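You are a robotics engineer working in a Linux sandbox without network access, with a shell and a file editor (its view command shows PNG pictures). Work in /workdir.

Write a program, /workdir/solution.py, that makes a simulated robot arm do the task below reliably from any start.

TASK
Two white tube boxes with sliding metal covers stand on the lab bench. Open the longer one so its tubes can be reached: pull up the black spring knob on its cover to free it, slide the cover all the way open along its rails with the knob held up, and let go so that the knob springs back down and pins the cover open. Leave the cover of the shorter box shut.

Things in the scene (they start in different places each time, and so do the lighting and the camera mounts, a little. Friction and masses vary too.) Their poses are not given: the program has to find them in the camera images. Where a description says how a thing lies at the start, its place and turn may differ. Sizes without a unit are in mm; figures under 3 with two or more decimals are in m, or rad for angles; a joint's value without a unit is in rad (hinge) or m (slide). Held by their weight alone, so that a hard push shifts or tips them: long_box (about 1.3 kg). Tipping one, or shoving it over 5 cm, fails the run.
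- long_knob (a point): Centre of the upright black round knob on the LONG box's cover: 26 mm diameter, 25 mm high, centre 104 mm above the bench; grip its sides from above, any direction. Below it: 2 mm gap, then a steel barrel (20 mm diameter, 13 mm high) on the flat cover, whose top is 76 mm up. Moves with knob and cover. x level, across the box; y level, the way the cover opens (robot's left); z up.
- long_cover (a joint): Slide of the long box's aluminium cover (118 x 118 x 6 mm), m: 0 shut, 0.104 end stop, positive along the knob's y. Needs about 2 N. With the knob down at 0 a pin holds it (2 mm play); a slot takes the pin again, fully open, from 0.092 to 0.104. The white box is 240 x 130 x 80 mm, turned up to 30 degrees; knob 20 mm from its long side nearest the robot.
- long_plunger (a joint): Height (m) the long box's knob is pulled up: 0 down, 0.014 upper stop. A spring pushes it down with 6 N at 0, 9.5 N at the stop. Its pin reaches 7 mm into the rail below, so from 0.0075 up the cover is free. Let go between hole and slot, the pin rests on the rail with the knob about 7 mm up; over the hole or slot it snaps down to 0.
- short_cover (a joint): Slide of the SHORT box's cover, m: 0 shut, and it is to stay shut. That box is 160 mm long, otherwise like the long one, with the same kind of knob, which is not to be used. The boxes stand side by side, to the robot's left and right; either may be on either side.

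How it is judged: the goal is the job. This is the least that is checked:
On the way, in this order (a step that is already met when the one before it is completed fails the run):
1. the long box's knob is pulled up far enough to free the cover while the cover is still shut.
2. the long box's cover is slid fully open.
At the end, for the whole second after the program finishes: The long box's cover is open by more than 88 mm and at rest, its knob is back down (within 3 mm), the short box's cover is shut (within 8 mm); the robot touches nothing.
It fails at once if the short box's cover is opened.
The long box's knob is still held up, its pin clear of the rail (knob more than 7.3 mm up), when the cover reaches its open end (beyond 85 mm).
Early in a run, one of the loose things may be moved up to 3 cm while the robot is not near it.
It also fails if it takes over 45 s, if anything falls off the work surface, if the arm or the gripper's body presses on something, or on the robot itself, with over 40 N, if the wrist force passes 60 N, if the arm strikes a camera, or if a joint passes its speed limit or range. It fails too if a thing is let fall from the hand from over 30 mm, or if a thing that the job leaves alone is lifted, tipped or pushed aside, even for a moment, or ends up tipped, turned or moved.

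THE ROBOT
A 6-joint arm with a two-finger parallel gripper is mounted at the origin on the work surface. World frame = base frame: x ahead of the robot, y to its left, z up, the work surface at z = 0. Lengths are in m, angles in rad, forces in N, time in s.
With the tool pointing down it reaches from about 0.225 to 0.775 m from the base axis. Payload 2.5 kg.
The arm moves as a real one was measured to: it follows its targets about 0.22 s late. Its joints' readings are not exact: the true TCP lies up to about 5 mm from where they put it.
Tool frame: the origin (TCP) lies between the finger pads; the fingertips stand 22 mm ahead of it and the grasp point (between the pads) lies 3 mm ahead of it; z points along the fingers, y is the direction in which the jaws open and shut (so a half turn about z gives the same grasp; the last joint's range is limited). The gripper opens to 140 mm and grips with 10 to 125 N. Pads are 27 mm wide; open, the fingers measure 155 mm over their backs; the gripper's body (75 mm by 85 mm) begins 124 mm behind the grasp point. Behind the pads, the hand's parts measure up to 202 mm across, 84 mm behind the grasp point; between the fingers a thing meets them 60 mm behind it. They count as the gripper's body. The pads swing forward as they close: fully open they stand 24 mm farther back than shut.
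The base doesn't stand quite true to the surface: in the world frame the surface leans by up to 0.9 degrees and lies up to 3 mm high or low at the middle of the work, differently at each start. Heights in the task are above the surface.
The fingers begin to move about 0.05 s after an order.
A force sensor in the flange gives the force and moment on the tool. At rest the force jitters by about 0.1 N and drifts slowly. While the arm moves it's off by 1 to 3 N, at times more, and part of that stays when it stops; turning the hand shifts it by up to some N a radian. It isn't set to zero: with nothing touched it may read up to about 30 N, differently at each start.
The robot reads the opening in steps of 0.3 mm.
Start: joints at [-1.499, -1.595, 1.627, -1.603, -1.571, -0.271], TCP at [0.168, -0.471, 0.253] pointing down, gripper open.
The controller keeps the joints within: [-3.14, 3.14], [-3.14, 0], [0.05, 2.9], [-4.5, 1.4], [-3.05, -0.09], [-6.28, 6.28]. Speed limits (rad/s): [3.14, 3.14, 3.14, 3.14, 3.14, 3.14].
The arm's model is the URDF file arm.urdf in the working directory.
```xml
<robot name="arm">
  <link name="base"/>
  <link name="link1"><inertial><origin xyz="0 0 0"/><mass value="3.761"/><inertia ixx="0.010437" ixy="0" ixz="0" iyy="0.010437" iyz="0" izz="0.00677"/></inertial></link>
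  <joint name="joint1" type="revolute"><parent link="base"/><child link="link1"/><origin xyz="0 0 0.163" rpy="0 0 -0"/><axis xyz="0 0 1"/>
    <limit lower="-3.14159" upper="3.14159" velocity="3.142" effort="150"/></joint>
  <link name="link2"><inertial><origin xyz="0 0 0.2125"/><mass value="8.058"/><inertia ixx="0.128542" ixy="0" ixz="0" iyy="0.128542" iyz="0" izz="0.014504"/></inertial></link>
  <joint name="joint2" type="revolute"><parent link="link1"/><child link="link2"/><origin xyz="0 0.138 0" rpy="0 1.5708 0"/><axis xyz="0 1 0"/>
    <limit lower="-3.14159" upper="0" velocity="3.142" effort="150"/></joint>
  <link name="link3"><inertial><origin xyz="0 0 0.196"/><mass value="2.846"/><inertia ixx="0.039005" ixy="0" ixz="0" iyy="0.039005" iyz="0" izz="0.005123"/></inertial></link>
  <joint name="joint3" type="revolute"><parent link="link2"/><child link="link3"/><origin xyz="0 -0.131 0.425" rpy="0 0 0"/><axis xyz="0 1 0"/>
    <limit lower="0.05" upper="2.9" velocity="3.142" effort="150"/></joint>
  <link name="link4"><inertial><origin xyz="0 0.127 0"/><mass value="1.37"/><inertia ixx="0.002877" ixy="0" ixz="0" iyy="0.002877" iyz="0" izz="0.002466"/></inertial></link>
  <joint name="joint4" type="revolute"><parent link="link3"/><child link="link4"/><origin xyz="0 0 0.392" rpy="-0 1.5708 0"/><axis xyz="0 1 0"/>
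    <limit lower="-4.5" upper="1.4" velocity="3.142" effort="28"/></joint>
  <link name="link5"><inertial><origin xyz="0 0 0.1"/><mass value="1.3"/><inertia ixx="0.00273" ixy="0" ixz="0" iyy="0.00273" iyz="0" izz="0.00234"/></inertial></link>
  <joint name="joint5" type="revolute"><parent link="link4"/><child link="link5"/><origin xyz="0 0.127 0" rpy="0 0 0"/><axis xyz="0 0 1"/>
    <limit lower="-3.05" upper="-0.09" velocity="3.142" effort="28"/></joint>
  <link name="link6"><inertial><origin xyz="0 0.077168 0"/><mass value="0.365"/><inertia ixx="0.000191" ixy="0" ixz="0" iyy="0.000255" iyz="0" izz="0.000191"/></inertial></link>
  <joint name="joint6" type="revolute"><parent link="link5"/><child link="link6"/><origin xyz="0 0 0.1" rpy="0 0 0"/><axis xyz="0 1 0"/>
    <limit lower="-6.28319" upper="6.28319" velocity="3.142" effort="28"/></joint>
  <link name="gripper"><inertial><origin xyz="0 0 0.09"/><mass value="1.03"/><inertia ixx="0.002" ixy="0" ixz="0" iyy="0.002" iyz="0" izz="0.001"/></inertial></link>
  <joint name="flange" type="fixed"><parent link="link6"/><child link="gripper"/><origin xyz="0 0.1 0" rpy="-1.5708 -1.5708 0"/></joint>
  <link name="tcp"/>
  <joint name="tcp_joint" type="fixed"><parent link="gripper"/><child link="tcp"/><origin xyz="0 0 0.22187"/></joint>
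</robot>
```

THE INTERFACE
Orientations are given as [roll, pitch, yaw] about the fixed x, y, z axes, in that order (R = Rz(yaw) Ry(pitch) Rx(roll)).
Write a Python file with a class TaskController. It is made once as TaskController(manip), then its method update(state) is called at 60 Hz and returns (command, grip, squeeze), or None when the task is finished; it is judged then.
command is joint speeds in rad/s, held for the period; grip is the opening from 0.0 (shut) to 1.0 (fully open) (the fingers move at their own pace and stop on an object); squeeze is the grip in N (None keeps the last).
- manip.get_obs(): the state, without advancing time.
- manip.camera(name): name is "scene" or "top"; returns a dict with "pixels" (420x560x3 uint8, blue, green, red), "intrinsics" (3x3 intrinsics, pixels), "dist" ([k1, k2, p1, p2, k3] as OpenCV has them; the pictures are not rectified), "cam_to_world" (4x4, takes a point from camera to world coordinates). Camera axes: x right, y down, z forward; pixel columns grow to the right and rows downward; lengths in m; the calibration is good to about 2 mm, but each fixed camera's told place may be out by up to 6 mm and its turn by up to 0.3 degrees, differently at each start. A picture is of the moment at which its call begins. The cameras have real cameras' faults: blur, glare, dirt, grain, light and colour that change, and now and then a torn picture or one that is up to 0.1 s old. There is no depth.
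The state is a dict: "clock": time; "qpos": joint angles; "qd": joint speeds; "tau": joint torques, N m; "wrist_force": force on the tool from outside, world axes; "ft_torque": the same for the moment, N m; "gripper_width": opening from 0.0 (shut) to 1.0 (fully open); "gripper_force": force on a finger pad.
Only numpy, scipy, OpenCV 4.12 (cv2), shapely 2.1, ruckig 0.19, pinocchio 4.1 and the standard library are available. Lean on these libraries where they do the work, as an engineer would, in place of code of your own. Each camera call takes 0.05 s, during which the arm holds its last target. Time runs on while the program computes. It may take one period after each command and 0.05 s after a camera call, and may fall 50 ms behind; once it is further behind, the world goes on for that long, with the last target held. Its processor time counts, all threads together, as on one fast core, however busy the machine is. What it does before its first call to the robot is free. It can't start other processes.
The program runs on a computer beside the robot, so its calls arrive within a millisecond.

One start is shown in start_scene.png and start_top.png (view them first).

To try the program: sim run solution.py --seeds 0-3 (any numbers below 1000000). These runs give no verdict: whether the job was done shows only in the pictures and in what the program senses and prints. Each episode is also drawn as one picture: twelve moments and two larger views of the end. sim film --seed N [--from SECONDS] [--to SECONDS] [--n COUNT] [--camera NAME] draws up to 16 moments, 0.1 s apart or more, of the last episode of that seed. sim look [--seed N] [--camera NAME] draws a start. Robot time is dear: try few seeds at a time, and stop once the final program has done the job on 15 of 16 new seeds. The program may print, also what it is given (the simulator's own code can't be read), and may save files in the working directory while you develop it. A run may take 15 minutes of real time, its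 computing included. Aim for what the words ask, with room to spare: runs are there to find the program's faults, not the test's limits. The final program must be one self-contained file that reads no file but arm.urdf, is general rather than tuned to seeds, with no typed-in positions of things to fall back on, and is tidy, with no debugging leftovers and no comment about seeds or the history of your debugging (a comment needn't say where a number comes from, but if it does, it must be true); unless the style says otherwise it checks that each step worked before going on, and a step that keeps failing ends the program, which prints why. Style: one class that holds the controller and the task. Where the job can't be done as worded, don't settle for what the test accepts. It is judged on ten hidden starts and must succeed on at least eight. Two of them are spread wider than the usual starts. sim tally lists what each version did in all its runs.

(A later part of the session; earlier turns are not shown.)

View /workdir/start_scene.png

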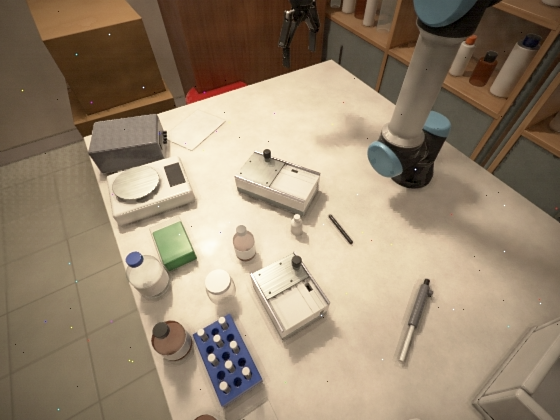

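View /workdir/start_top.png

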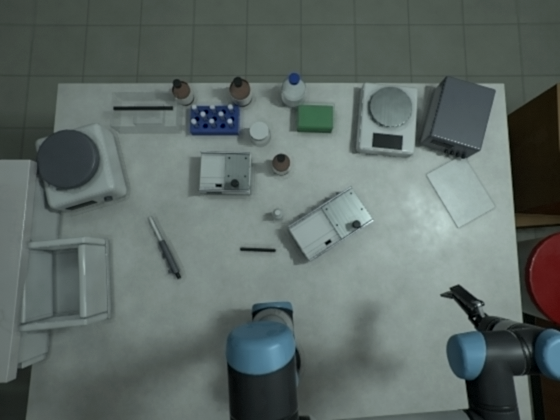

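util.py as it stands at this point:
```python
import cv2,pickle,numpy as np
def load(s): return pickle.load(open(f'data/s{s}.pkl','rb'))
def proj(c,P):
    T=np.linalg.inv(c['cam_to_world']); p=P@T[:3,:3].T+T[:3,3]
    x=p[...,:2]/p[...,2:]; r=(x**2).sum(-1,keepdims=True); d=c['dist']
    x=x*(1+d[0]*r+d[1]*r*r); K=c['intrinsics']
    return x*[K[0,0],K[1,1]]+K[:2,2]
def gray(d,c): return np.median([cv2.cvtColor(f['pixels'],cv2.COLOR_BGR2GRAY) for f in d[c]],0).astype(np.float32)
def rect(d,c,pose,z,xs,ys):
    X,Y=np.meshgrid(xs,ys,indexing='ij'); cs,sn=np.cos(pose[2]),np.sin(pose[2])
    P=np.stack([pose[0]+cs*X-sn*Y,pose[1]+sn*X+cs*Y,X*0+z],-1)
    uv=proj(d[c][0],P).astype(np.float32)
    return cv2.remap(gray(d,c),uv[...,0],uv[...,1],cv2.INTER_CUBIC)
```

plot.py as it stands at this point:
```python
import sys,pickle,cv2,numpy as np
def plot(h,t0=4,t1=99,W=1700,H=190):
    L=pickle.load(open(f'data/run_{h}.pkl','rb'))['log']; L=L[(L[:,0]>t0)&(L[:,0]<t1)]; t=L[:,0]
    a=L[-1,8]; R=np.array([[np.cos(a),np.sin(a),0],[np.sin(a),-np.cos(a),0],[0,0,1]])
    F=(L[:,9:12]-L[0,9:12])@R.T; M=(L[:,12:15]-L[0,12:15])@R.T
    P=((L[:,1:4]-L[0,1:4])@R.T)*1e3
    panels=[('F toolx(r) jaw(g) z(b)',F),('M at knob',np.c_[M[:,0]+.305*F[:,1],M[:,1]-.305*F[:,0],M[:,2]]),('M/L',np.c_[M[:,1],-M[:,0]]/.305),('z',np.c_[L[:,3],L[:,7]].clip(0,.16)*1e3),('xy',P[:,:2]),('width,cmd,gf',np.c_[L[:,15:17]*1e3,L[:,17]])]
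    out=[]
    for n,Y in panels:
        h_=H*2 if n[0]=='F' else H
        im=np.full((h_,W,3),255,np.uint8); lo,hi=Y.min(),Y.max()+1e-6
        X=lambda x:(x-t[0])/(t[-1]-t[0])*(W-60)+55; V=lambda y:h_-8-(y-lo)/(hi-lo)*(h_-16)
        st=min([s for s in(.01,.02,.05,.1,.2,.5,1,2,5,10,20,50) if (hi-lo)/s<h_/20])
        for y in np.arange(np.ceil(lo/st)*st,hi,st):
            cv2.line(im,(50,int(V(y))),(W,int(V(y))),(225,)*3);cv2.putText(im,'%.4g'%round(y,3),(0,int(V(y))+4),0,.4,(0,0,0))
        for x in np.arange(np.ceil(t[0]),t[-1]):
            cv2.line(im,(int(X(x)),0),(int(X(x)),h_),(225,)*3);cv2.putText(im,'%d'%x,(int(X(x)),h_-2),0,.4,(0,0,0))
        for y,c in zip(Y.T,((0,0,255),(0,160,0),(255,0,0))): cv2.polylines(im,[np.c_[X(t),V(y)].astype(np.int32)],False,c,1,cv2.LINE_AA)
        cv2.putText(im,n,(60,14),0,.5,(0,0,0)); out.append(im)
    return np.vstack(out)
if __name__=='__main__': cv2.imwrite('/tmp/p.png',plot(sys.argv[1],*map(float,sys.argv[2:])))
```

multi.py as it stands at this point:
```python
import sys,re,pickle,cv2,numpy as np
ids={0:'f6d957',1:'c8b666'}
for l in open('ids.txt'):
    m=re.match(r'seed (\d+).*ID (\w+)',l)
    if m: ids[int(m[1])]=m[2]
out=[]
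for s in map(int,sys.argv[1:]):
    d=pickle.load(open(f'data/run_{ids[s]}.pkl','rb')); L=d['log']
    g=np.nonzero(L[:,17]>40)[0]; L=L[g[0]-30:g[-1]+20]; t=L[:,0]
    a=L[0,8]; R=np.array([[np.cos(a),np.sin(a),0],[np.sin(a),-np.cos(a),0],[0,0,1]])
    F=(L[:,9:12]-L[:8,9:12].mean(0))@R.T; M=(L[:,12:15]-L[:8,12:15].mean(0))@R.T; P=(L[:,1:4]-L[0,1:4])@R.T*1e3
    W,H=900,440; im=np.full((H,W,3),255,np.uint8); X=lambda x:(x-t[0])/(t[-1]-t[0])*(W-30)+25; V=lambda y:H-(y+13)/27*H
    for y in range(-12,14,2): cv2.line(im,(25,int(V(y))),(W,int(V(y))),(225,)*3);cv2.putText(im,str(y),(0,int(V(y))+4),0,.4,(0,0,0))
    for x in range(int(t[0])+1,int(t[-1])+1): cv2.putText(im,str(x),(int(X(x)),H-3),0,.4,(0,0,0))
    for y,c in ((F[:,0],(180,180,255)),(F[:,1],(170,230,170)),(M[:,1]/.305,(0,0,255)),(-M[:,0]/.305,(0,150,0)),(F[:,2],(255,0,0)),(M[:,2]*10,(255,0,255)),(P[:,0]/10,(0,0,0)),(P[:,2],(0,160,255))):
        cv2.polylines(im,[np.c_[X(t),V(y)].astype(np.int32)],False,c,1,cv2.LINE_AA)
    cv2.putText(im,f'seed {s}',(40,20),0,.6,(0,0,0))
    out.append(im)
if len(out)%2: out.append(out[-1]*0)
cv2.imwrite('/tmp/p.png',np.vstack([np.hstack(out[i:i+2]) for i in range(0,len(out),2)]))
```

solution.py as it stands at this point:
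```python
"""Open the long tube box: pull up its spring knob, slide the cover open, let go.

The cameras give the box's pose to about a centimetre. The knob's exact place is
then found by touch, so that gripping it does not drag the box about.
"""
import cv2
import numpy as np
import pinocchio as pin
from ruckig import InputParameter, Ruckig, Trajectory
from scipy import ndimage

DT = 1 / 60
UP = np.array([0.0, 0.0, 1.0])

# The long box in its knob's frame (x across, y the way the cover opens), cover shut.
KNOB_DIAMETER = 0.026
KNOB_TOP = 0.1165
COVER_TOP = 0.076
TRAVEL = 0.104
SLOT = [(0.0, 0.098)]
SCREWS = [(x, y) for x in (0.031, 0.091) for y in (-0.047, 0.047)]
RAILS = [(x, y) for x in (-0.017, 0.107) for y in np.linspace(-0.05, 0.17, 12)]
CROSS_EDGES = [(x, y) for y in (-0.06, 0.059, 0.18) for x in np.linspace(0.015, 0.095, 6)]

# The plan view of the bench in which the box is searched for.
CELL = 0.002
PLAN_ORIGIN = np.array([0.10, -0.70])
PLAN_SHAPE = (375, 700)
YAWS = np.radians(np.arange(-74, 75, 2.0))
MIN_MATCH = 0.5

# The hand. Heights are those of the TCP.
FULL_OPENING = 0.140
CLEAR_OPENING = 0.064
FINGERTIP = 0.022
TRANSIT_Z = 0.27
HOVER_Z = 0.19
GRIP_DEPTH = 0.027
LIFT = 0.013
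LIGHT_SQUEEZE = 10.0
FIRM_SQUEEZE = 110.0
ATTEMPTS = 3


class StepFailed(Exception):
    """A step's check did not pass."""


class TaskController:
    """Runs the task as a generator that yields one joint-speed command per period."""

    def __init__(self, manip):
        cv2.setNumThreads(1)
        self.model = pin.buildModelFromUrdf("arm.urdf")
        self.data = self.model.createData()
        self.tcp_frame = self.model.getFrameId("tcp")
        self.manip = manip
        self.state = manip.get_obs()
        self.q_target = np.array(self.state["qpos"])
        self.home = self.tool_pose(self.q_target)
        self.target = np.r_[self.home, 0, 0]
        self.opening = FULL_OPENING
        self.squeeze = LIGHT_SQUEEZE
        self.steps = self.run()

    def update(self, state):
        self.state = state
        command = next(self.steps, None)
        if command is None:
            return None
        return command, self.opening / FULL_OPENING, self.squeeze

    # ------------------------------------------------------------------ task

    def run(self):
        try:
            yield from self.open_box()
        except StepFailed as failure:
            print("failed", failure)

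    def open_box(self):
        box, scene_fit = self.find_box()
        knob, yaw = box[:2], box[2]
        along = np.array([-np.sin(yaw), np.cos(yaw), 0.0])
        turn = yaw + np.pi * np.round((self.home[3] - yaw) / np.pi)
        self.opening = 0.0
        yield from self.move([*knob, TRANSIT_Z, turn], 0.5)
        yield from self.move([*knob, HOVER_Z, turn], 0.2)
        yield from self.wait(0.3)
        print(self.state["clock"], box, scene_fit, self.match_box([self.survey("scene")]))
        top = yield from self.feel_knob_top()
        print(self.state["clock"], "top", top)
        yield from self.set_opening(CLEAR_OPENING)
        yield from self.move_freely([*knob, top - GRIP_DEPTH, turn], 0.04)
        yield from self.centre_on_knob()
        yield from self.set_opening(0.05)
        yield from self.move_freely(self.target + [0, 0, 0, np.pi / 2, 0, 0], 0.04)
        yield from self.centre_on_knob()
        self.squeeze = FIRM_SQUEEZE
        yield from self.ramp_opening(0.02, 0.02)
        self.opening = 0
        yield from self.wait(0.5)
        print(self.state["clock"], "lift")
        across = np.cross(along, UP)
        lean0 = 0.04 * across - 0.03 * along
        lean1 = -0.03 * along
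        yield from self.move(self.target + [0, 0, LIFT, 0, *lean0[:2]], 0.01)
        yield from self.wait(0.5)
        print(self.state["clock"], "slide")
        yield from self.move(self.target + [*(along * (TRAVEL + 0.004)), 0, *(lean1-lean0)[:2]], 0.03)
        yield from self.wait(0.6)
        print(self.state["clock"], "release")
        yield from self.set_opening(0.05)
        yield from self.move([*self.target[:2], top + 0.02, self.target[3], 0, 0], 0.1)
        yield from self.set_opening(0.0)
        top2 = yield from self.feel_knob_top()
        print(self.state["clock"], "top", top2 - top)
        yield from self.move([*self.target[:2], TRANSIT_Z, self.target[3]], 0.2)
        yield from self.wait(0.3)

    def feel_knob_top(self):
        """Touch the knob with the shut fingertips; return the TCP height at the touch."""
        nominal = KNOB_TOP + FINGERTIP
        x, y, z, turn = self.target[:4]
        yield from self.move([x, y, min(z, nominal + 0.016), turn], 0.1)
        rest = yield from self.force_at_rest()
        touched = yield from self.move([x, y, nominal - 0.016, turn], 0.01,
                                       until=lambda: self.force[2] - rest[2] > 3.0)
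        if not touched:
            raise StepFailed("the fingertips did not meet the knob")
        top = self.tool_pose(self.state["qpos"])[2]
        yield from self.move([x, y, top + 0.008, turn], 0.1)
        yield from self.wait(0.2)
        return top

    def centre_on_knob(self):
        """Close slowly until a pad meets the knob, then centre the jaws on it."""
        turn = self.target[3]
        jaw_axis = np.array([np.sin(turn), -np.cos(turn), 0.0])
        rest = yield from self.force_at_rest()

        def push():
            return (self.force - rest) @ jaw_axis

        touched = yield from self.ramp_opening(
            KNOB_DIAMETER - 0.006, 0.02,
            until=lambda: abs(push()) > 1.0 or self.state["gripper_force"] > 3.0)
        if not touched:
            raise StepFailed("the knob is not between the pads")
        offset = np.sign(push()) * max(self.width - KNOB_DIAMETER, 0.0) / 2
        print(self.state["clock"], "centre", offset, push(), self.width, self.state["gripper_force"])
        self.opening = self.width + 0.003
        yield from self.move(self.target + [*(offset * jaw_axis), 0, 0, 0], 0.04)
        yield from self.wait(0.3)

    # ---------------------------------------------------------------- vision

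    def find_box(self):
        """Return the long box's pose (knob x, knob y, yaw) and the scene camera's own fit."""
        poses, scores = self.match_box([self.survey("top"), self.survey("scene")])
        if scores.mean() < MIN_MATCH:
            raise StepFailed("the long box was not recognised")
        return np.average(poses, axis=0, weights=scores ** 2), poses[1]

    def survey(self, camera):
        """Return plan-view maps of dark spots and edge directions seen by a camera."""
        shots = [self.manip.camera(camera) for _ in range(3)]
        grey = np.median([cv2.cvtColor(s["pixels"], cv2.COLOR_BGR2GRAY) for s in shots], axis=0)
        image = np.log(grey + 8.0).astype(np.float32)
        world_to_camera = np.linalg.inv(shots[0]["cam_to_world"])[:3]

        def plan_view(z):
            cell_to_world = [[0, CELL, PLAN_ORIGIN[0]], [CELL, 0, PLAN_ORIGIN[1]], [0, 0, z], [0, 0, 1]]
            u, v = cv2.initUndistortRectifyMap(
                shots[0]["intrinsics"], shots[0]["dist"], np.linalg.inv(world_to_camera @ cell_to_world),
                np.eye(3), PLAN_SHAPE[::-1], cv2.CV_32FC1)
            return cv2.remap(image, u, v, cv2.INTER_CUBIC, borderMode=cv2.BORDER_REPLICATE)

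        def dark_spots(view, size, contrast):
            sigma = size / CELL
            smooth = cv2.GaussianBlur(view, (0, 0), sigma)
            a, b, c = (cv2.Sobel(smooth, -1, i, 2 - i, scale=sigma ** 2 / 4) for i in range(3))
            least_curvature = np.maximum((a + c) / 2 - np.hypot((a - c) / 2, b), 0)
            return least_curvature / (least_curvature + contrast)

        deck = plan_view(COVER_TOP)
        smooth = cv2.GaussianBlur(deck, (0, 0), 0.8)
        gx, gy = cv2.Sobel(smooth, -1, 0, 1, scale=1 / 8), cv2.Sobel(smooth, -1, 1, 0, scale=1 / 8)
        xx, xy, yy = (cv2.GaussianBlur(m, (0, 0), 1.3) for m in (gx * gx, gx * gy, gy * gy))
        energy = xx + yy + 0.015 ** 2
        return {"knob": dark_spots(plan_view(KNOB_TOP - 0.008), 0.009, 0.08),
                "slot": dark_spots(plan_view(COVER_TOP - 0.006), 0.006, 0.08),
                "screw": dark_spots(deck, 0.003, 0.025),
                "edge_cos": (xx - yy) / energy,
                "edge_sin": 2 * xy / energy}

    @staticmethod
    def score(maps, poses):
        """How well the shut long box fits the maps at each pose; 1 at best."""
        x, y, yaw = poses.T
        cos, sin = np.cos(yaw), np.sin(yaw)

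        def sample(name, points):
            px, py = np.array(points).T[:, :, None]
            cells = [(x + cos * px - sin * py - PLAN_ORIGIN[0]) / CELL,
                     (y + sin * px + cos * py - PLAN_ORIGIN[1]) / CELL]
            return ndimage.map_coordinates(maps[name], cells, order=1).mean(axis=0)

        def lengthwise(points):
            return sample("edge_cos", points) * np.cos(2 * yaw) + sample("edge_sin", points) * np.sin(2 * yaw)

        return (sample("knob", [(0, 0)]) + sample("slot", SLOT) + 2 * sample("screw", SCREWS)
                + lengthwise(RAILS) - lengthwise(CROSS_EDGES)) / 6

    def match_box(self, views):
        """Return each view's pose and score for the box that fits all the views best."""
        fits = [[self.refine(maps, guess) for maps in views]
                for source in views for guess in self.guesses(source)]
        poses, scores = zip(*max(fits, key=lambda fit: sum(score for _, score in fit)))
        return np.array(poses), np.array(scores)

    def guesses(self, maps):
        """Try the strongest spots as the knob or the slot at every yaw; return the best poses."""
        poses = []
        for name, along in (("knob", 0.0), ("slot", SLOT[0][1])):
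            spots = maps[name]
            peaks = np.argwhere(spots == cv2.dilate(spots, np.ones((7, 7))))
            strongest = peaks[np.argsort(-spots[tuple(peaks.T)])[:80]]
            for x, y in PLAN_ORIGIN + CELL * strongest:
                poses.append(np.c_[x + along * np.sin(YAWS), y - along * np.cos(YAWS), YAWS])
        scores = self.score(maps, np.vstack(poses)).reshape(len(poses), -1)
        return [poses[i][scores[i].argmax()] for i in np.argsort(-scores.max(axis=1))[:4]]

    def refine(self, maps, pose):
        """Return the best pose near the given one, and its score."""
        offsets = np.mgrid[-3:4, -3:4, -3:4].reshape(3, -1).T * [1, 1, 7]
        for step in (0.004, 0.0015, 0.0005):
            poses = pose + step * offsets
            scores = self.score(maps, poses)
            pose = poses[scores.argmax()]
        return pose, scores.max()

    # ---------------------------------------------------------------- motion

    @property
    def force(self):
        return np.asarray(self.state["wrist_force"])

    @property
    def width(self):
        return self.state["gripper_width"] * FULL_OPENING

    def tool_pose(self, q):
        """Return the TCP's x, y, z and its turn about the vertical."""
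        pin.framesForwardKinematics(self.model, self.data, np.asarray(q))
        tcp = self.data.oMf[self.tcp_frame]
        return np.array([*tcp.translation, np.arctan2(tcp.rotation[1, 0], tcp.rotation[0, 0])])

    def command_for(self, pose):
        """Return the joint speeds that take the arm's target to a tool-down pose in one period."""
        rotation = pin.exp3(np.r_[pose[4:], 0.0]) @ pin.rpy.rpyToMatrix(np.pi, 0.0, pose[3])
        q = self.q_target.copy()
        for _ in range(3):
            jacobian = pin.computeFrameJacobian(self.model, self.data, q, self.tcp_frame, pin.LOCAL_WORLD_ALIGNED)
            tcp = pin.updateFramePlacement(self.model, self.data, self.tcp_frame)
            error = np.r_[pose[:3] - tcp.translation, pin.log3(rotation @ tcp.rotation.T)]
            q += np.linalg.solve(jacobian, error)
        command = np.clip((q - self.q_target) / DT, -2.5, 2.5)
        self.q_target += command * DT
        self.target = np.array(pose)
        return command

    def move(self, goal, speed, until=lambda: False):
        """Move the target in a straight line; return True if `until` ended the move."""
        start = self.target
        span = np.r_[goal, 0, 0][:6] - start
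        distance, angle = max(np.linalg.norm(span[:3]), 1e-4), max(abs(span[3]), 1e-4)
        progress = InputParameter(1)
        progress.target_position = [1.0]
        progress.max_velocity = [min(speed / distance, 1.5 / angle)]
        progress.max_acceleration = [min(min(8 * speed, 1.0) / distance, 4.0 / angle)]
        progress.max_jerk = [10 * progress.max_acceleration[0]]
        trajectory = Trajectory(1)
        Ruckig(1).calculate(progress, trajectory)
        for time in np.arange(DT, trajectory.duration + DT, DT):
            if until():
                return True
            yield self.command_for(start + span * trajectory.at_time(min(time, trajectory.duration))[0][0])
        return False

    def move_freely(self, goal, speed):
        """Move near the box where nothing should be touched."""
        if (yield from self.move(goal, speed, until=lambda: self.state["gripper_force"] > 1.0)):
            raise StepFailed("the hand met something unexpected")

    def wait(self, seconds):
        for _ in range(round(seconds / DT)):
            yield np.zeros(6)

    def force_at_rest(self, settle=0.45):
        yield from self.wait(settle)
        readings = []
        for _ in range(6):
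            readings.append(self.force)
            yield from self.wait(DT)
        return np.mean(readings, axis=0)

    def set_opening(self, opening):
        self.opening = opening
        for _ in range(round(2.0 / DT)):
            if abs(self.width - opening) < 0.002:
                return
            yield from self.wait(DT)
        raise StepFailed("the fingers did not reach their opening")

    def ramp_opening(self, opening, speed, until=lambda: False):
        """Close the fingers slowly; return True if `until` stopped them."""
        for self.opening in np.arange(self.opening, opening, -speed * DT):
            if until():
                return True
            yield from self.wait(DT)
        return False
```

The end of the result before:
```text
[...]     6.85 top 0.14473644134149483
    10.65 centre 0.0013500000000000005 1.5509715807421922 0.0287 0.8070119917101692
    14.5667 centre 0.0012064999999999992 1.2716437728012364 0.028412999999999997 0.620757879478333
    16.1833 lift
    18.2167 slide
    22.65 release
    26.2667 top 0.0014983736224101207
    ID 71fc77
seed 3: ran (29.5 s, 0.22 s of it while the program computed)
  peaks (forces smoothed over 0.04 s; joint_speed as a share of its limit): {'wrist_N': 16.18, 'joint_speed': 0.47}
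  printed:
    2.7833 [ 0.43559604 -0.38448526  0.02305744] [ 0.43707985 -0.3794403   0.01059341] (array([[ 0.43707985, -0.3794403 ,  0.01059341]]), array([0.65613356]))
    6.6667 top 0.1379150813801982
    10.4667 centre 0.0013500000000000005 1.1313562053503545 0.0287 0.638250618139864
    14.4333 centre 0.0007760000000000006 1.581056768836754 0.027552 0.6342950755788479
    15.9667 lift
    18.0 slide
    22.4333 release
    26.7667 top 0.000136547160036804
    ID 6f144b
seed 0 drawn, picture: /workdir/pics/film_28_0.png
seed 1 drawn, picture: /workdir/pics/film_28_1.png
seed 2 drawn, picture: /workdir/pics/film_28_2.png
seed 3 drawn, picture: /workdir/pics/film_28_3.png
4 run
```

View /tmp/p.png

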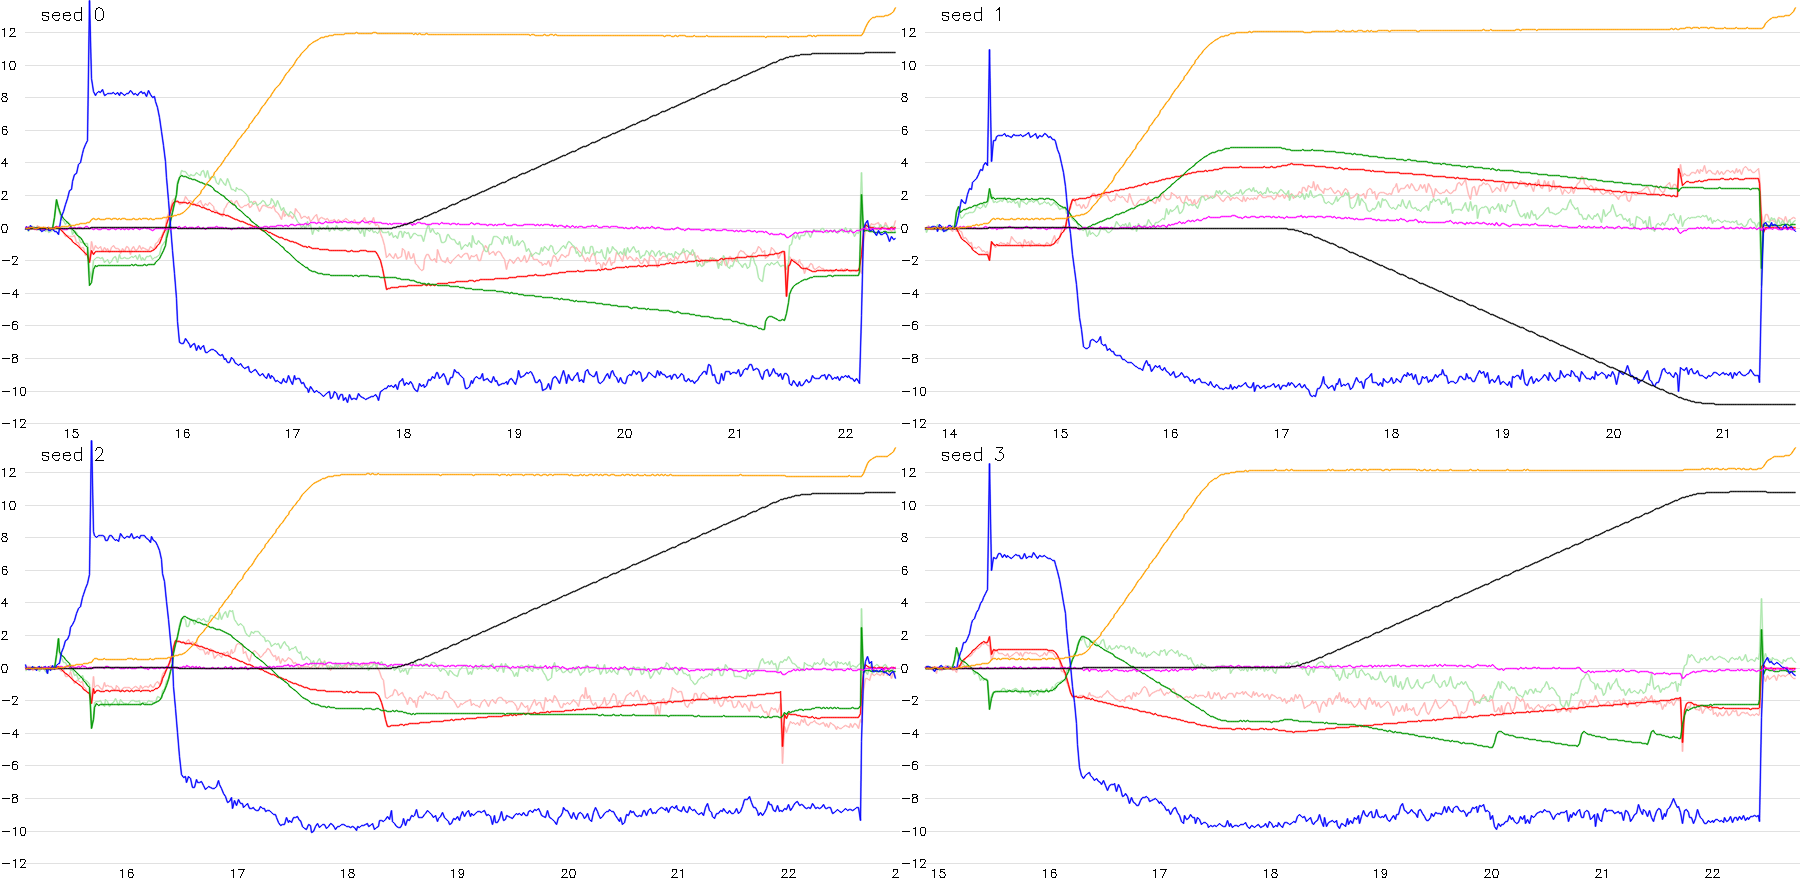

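```bash
cd /workdir; python3 - <<'E'
s=open('solution.py').read()
vis=s[s.index('    def survey(self'):s.index('    # ---------------------------------------------------------------- motion')]
head='''"""Open the long tube box: pull up its spring knob, slide the cover open, let go.

The cameras give the box's pose to about a centimetre. The knob's exact place is
then found by touch, so that gripping it does not drag the box about. Pulling the
knob takes most of the box's weight off the bench, so the knob is raised only part
of the way and the hand leans a little to keep the box from rearing up.
"""
from collections import deque

import cv2
import numpy as np
import pinocchio as pin
from ruckig import InputParameter, Ruckig, Trajectory
from scipy import ndimage

DT = 1 / 60
UP = np.array([0.0, 0.0, 1.0])
ATTEMPTS = 3

# The long box in its knob's frame (x across, y the way the cover opens), cover shut.
KNOB_DIAMETER = 0.026
KNOB_TOP = 0.1165
COVER_TOP = 0.076
TRAVEL = 0.104
SLOT = [(0.0, 0.098)]
SCREWS = [(x, y) for x in (0.031, 0.091) for y in (-0.047, 0.047)]
RAILS = [(x, y) for x in (-0.017, 0.107) for y in np.linspace(-0.05, 0.17, 12)]
CROSS_EDGES = [(x, y) for y in (-0.06, 0.059, 0.18) for x in np.linspace(0.015, 0.095, 6)]

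# The plan view of the bench in which the box is searched for.
CELL = 0.002
PLAN_ORIGIN = np.array([0.10, -0.70])
PLAN_SHAPE = (375, 700)
YAWS = np.radians(np.arange(-74, 75, 2.0))
MIN_MATCH = 0.5

# The hand.
FULL_OPENING = 0.140
CLEAR_OPENING = 0.064
RELEASE_OPENING = 0.045
FINGERTIP = 0.022        # ahead of the TCP
SENSOR_LEVER = 0.305     # wrist moment per newton of sideways force at the pads
LIGHT_SQUEEZE = 10.0
FIRM_SQUEEZE = 110.0

# The motion.
TRANSIT_Z = 0.27
HOVER_Z = 0.19
TOUCH_RANGE = 0.018      # searched above and below the knob's nominal top
GRIP_DEPTH = 0.027       # of the fingertips below the knob's top
LIFT = 0.013             # the arm gives under the load, so the knob rises about 11 mm
LEAN_SIDE = 0.022        # presses down the box's long side next to the knob
LEAN_END = 0.04          # presses down the box's shut end; faded out along the slide
TRIAL_SLIDE = 0.018      # short enough to leave the slot in view


class StepFailed(Exception):
    """A step's check did not pass."""


class TaskController:
    """Runs the task as a generator that yields one joint-speed command per period.

    A tool pose is [x, y, z, turn about z, lean about x, lean about y], fingers down.
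    A box pose is [knob x, knob y, yaw], with the cover shut.
    """

    def __init__(self, manip):
        cv2.setNumThreads(1)
        self.model = pin.buildModelFromUrdf("arm.urdf")
        self.data = self.model.createData()
        self.tcp_frame = self.model.getFrameId("tcp")
        self.manip = manip
        self.state = manip.get_obs()
        self.q_target = np.array(self.state["qpos"])
        tcp = self.tcp_placement(self.q_target)
        self.home = self.tool_pose(tcp.translation, pin.rpy.matrixToRpy(tcp.rotation)[2])
        self.target = self.home
        self.opening = FULL_OPENING
        self.squeeze = LIGHT_SQUEEZE
        self.steps = self.run()

    def update(self, state):
        self.state = state
        command = next(self.steps, None)
        if command is None:
            return None
        return command, self.opening / FULL_OPENING, self.squeeze

    # ------------------------------------------------------------------ task

    def run(self):
        try:
            yield from self.retry(self.reach_knob, recover=self.go_home)
            yield from self.retry(self.free_cover, recover=self.return_to_grip)
            yield from self.slide_to_stop()
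            yield from self.check_pinned()
            print("The long box is open and its cover is pinned.")
        except StepFailed as failure:
            print(f"Giving up: {failure}.")
        yield from self.withdraw()
        yield from self.wait(0.3)

    def retry(self, step, recover):
        for _ in range(ATTEMPTS - 1):
            try:
                return (yield from step())
            except StepFailed as failure:
                print(f"Trying again: {failure}.")
                yield from recover()
        return (yield from step())

    def reach_knob(self):
        """Find the knob and grip it, with the jaws across the box."""
        yield from self.hover_over_knob()
        self.knob_top = yield from self.feel_knob_top(KNOB_TOP + FINGERTIP, TOUCH_RANGE)
        yield from self.set_opening(CLEAR_OPENING)
        yield from self.move_freely(self.at_height(self.knob_top - GRIP_DEPTH))
        yield from self.centre_on_knob()
        yield from self.set_opening(CLEAR_OPENING)
        yield from self.move_freely(self.target + self.tool_pose(np.zeros(3), np.pi / 2))
        yield from self.centre_on_knob()
        yield from self.grip_knob()

    def hover_over_knob(self):
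        """Go above the knob, jaws along the box, following the box if it is moved meanwhile."""
        self.opening = 0.0
        poses, scores = self.match_box([self.survey("top"), self.survey("scene")])
        if scores.mean() < MIN_MATCH:
            raise StepFailed("the long box was not recognised")
        box, self.scene_box = np.average(poses, axis=0, weights=scores ** 2), poses[1]
        turn = box[2] + np.pi * np.round((self.home[3] - box[2]) / np.pi)
        yield from self.move(self.tool_pose([*box[:2], TRANSIT_Z], turn), 0.5)
        for _ in range(ATTEMPTS):
            yield from self.move(self.tool_pose([*box[:2], HOVER_Z], turn), 0.2)
            yield from self.wait(0.2)
            (seen,), (score,) = self.match_box([self.survey("scene")])
            change = seen - self.scene_box
            shift = np.linalg.norm(change[:2])
            if score < MIN_MATCH or shift > 0.08 or (shift < 0.004 and abs(change[2]) < 0.025):
                self.along = np.array([-np.sin(box[2]), np.cos(box[2]), 0.0])
                return
            box, turn, self.scene_box = box + change, turn + change[2], seen
        raise StepFailed("the long box keeps moving")

    def feel_knob_top(self, expected, margin):
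        """Touch the knob with the shut fingertips; return the TCP's height at the touch."""
        yield from self.set_opening(0.0)
        yield from self.move(self.at_height(expected + margin), 0.1)
        yield from self.wait(0.2)
        if not (yield from self.move(self.at_height(expected - margin), 0.012, until=self.pad_touches)):
            raise StepFailed("the fingertips did not meet the knob")
        top = self.position[2]
        yield from self.move(self.at_height(top + 0.008), 0.1)
        yield from self.wait(0.15)
        return top

    def centre_on_knob(self):
        """Close slowly until a pad meets the knob, then centre the jaws on it."""
        turn = self.target[3]
        jaw_axis = np.array([np.sin(turn), -np.cos(turn), 0.0])
        yield from self.wait(0.3)
        untouched = self.side_force
        if not (yield from self.close_slowly(until=self.pad_touches)):
            raise StepFailed("the knob is not between the pads")
        side = np.sign((self.side_force - untouched) @ jaw_axis)
        offset = side * max(self.width - KNOB_DIAMETER, 0.0) / 2
        self.opening = self.width + 0.003
        yield from self.move(self.target + self.tool_pose(offset * jaw_axis), 0.04)
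        yield from self.wait(0.3)

    def grip_knob(self):
        self.free_force, self.free_side_force = self.force, self.side_force
        self.grip_pose = self.target
        self.lift = LIFT
        self.squeeze = FIRM_SQUEEZE
        yield from self.close_slowly(until=lambda: self.pad_force > 0.9 * FIRM_SQUEEZE)
        self.opening = 0.0
        yield from self.wait(0.2)
        self.check_grip()

    def free_cover(self):
        """Pull the knob up and slide a little way, to see that the cover moves and the box does not."""
        yield from self.move(self.holding_pose(0.0), 0.015)
        yield from self.wait(0.3)
        self.check_grip()
        if self.free_force[2] - self.force[2] < 5.0:
            raise StepFailed("the knob's spring is not felt")
        yield from self.move(self.holding_pose(TRIAL_SLIDE), 0.03, until=self.jammed)
        yield from self.wait(0.3)
        if self.jammed() or self.box_followed_hand():
            raise StepFailed("the cover does not slide on the box")

    def return_to_grip(self):
        """Undo the trial slide, to try again with the knob a little higher."""
        yield from self.move(self.holding_pose(0.0), 0.03)
        self.lift += 0.002

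    def slide_to_stop(self):
        """Slide the cover until the push rises sharply at its end stop."""
        if (yield from self.move(self.holding_pose(TRAVEL - 0.006), 0.04, until=self.jammed)):
            raise StepFailed("the cover jammed on its way")
        recent = deque(maxlen=8)

        def at_stop():
            recent.append(self.push)
            return self.push - min(recent) > 0.5

        if not (yield from self.move(self.holding_pose(TRAVEL + 0.016), 0.015, until=at_stop)):
            raise StepFailed("the cover's end stop was not felt")
        yield from self.wait(0.3)
        self.check_grip()

    def check_pinned(self):
        """Let go, and feel that the knob has sprung all the way down."""
        yield from self.set_opening(RELEASE_OPENING)
        yield from self.move(self.at_height(self.knob_top + 0.014), 0.1)
        yield from self.wait(0.2)
        top = yield from self.feel_knob_top(self.knob_top + 0.002, 0.008)
        if top - self.knob_top > 0.004:
            raise StepFailed("the knob's pin has not dropped into the slot")

    def withdraw(self):
        if self.pad_touches():
            self.opening = max(self.width, RELEASE_OPENING)
            yield from self.wait(0.3)
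        self.squeeze = LIGHT_SQUEEZE
        yield from self.move(self.at_height(TRANSIT_Z), 0.2)

    def go_home(self):
        yield from self.withdraw()
        yield from self.move(self.home, 0.5)
        yield from self.wait(0.2)

    def holding_pose(self, opened):
        """Return the tool pose that holds the knob up with the cover opened this far."""
        across = np.cross(self.along, UP)
        lean = LEAN_END * max(1 - opened / TRAVEL, 0.0) * across - LEAN_SIDE * self.along
        return self.grip_pose + self.tool_pose(opened * self.along + self.lift * UP, 0.0, lean[:2])

    # ----------------------------------------------------------------- touch

    @property
    def position(self):
        return self.tcp_placement(self.state["qpos"]).translation.copy()

    @property
    def width(self):
        return self.state["gripper_width"] * FULL_OPENING

    @property
    def pad_force(self):
        return self.state["gripper_force"]

    @property
    def force(self):
        return np.array(self.state["wrist_force"])

    @property
    def side_force(self):
        """Level force on the pads, from the wrist moment, which is steadier than the wrist force."""
        return np.cross(UP, self.state["ft_torque"]) / SENSOR_LEVER

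    @property
    def push(self):
        """How hard the hand pushes the knob the way the cover opens."""
        return (self.free_side_force - self.side_force) @ self.along

    def pad_touches(self):
        return self.pad_force > 0.5

    def jammed(self):
        return self.push > 8.0

    def check_grip(self):
        if self.pad_force < FIRM_SQUEEZE / 2 or abs(self.width - KNOB_DIAMETER) > 0.011:
            raise StepFailed("the knob is not held")

    # ---------------------------------------------------------------- vision

    def box_followed_hand(self):
        """Whether the scene camera sees the slot carried along by the trial slide."""
        slot_map = self.survey("scene")["slot"]
        shifts = np.arange(-0.004, TRIAL_SLIDE + 0.004, 0.001)
        poses = self.scene_box + np.outer(shifts, self.along)
        darkness = self.sample(slot_map, poses, SLOT)
        return darkness.max() > 0.2 and shifts[darkness.argmax()] > TRIAL_SLIDE / 2

'''
a=vis.index('    @staticmethod\n    def score'); b=vis.index('    def match_box')
vis=vis[:a]+'''    @staticmethod
    def sample(plan, poses, points):
        """Return, for each box pose, a plan map's mean over points given in the knob's frame."""
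        x, y, yaw = poses.T
        px, py = np.array(points).T[:, :, None]
        cells = [(x + np.cos(yaw) * px - np.sin(yaw) * py - PLAN_ORIGIN[0]) / CELL,
                 (y + np.sin(yaw) * px + np.cos(yaw) * py - PLAN_ORIGIN[1]) / CELL]
        return ndimage.map_coordinates(plan, cells, order=1).mean(axis=0)

    def score(self, maps, poses):
        """Return how well the shut long box fits the maps at each pose; 1 at best."""
        def mean(name, points):
            return self.sample(maps[name], poses, points)

        def lengthwise(points):
            angle = 2 * poses[:, 2]
            return mean("edge_cos", points) * np.cos(angle) + mean("edge_sin", points) * np.sin(angle)

        return (mean("knob", [(0, 0)]) + mean("slot", SLOT) + 2 * mean("screw", SCREWS)
                + lengthwise(RAILS) - lengthwise(CROSS_EDGES)) / 6

'''+vis[b:]
tail='''    # ---------------------------------------------------------------- motion

    @staticmethod
    def tool_pose(position, turn=0.0, lean=(0.0, 0.0)):
        return np.array([*position, turn, *lean])

    def at_height(self, z):
        """Return the upright tool pose straight above or below the present target."""
        return self.tool_pose([*self.target[:2], z], self.target[3])

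    def tcp_placement(self, q):
        pin.framesForwardKinematics(self.model, self.data, np.asarray(q))
        return self.data.oMf[self.tcp_frame]

    def command_for(self, pose):
        """Return the joint speeds that take the arm's target to a tool pose in one period."""
        rotation = pin.exp3(np.r_[pose[4:], 0.0]) @ pin.rpy.rpyToMatrix(np.pi, 0.0, pose[3])
        q = self.q_target.copy()
        for _ in range(3):
            tcp = self.tcp_placement(q)
            error = np.r_[pose[:3] - tcp.translation, pin.log3(rotation @ tcp.rotation.T)]
            jacobian = pin.computeFrameJacobian(self.model, self.data, q, self.tcp_frame, pin.LOCAL_WORLD_ALIGNED)
            q += np.linalg.solve(jacobian, error)
        command = np.clip((q - self.q_target) / DT, -2.5, 2.5)
        self.q_target += command * DT
        self.target = pose
        return command

    def move(self, goal, speed, until=lambda: False):
        """Move the target in a straight line; return True if `until` ended the move."""
        start = self.target
        span = goal - start
        distance, angle = (max(np.linalg.norm(part), 1e-4) for part in (span[:3], span[3:]))
        progress = InputParameter(1)
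        progress.target_position = [1.0]
        progress.max_velocity = [min(speed / distance, 1.5 / angle)]
        progress.max_acceleration = [min(min(8 * speed, 1.0) / distance, 4.0 / angle)]
        progress.max_jerk = [10 * progress.max_acceleration[0]]
        trajectory = Trajectory(1)
        Ruckig(1).calculate(progress, trajectory)
        for time in np.arange(DT, trajectory.duration + DT, DT):
            if until():
                return True
            (fraction,), _, _ = trajectory.at_time(min(time, trajectory.duration))
            yield self.command_for(start + fraction * span)
        return False

    def move_freely(self, goal):
        """Move beside the knob, where the fingers should touch nothing."""
        if (yield from self.move(goal, 0.03, until=self.pad_touches)):
            raise StepFailed("a finger met something beside the knob")

    def wait(self, seconds):
        for _ in range(round(seconds / DT)):
            yield np.zeros(6)

    def set_opening(self, opening):
        self.opening = opening
        for _ in range(round(2.0 / DT)):
            if abs(self.width - opening) < 0.002:
                return
            yield from self.wait(DT)
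        raise StepFailed("the fingers did not reach their opening")

    def close_slowly(self, until):
        """Close the fingers to well under the knob's width; return True if `until` stopped them."""
        while self.opening > KNOB_DIAMETER / 2:
            if until():
                return True
            self.opening -= 0.025 * DT
            yield from self.wait(DT)
        return False
'''
open('solution.py','w').write(head+vis+tail)
E
cat > wrap.txt <<'E'

import pickle, hashlib
_Base = TaskController
class TaskController(_Base):
    def __init__(s, m):
        super().__init__(m); s.log=[]; s.fits=[]; s.tops=[]; s.notes=[]
    def match_box(s,v):
        r=super().match_box(v); s.fits.append(r); return r
    def feel_knob_top(s,*a):
        t=yield from super().feel_knob_top(*a); s.tops.append(t); return t
    def box_followed_hand(s):
        m=s.survey("scene")["slot"]; sh=np.arange(-0.004, TRIAL_SLIDE + 0.004, 0.001)
        d=s.sample(m,s.scene_box+np.outer(sh,s.along),SLOT); s.notes.append('slot %.2f@%.0f'%(d.max(),sh[d.argmax()]*1e3))
        return super().box_followed_hand()
    def slide_to_stop(s):
        yield from super().slide_to_stop()
        s.notes.append('end %.1f'%((s.position-s.grip_pose[:3])@s.along*1e3))
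    def update(s, st):
        r=super().update(st)
        s.log.append(np.r_[st['clock'],s.position,0,s.target[:4],st['wrist_force'],st['ft_torque'],s.width,s.opening,st['gripper_force']])
        if r is None:
            d={'log':np.array(s.log),'top':[s.manip.camera('top')],'scene':[s.manip.camera('scene') for _ in range(3)],'box':getattr(s,'scene_box',None)}
            h=hashlib.md5(np.asarray(d['top'][0]['cam_to_world']).tobytes()).hexdigest()[:6]
            pickle.dump(d,open(f'data/run_{h}.pkl','wb'))
            np.set_printoptions(precision=2,suppress=True)
            print('ID',h,'box',s.fits[0][0][0]*[1e3,1e3,57.3],'scores',[f[1] for f in s.fits],'moved',(s.fits[-1][0][-1]-s.fits[0][0][-1])*[1e3,1e3,57.3],'tops',np.array(s.tops)*1e3,s.notes)
        return r
E
cat > go.sh <<'E'
cat solution.py wrap.txt > dev.py; sim run dev.py --seeds $1 | grep -v -E "drawn|printed" | sed 's/(forces.*limit)//' | tee /tmp/out.txt
grep -E "^seed|ID" /tmp/out.txt | awk '/^seed/{s=$2} /ID/{print "seed",s,"ID",$2}' >> ids.txt
E
cat > ends.py <<'E'
import sys,re,pickle,cv2,numpy as np
from util import *
ids={}
for l in open('ids.txt'):
    m=re.match(r'seed (\d+).*ID (\w+)',l)
    if m: ids[int(m[1])]=m[2]
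out=[]
for s in map(int,sys.argv[1:]):
    d=pickle.load(open(f'data/run_{ids[s]}.pkl','rb'))
    im=rect(d,'scene',d['box'],.076,np.arange(.14,-.06,-.0007),np.arange(.22,-.09,-.0007)); im=cv2.cvtColor((im/np.percentile(im,98)*230).clip(0,255).astype(np.uint8),cv2.COLOR_GRAY2BGR)
    p=lambda x,y:(int((.22-y)/.0007),int((.14-x)/.0007))
    cv2.rectangle(im,p(-.02,-.06),p(.11,.18),(0,255,0),1)
    for x in(.031,.091):
        for y in(-.047,.047): cv2.circle(im,p(x,y+.104),7,(0,0,255),1)
    cv2.putText(im,str(s),(5,20),0,.7,(0,0,255),2); out.append(im)
while len(out)%4: out.append(out[-1]*0)
cv2.imwrite('/tmp/e.png',np.vstack([np.hstack(out[i:i+4]) for i in range(0,len(out),4)]))
E
bash go.sh 4-9; python3 multi.py 4 5 6 7 8 9; python3 ends.py 4 5 6 7 8 9
```

View /tmp/p.png

View /tmp/e.png

```text
seed 4: ran (27.55 s, 0.18 s of it while the program computed)
  peaks : {'wrist_N': 15.44, 'joint_speed': 0.47}
    The long box is open and its cover is pinned.
    ID fce75a box [567.  277.  -13.6] scores [array([0.77, 0.8 ]), array([0.83])] moved [-0.01 -0.2   0.41] tops [144.35 144.  ] ['slot 0.81@6', 'end 107.1']
seed 5: ran (26.82 s, 0.19 s of it while the program computed)
  peaks : {'wrist_N': 23.1, 'joint_speed': 0.47}
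    The long box is open and its cover is pinned.
    ID d0a8ba box [ 380.  -323.5   -6. ] scores [array([0.78, 0.67]), array([0.66])] moved [-0.14 -0.05  0.01] tops [137.71 138.93] ['slot 0.70@7', 'end 106.8']
seed 6: ran (27.14 s, 0.19 s of it while the program computed)
  peaks : {'wrist_N': 23.1, 'joint_speed': 0.47}
    The long box is open and its cover is pinned.
    ID 40b1b2 box [475.  121.5  10.4] scores [array([0.77, 0.73]), array([0.7])] moved [ 0.02  0.49 -0.4 ] tops [145.32 145.75] ['slot 0.59@7', 'end 107.8']
seed 7: ran (26.8 s, 0.15 s of it while the program computed)
  peaks : {'wrist_N': 23.08, 'joint_speed': 0.47}
    The long box is open and its cover is pinned.
    ID 501569 box [ 452.92 -272.5   -43.8 ] scores [array([0.76, 0.67]), array([0.66])] moved [ 0.08 -1.5   0.19] tops [140.54 142.18] ['slot 0.78@6', 'end 107.3']
seed 8: ran (27.52 s, 0.18 s of it while the program computed)
  peaks : {'wrist_N': 28.58, 'joint_speed': 0.5}
    The long box is open and its cover is pinned.
    ID 186243 box [399.   147.    -2.41] scores [array([0.81, 0.7 ]), array([0.67])] moved [ 0.  -0.5  0. ] tops [142.12 142.14] ['slot 0.71@3', 'end 113.3']
seed 9: ran (26.62 s, 0.21 s of it while the program computed)
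  peaks : {'wrist_N': 20.56, 'joint_speed': 0.47}
    The long box is open and its cover is pinned.
    ID f3f3a4 box [ 521.   -238.     15.99] scores [array([0.77, 0.71]), array([0.7])] moved [0. 0. 0.] tops [142.73 142.19] ['slot 0.76@5', 'end 106.6']
6 run
```

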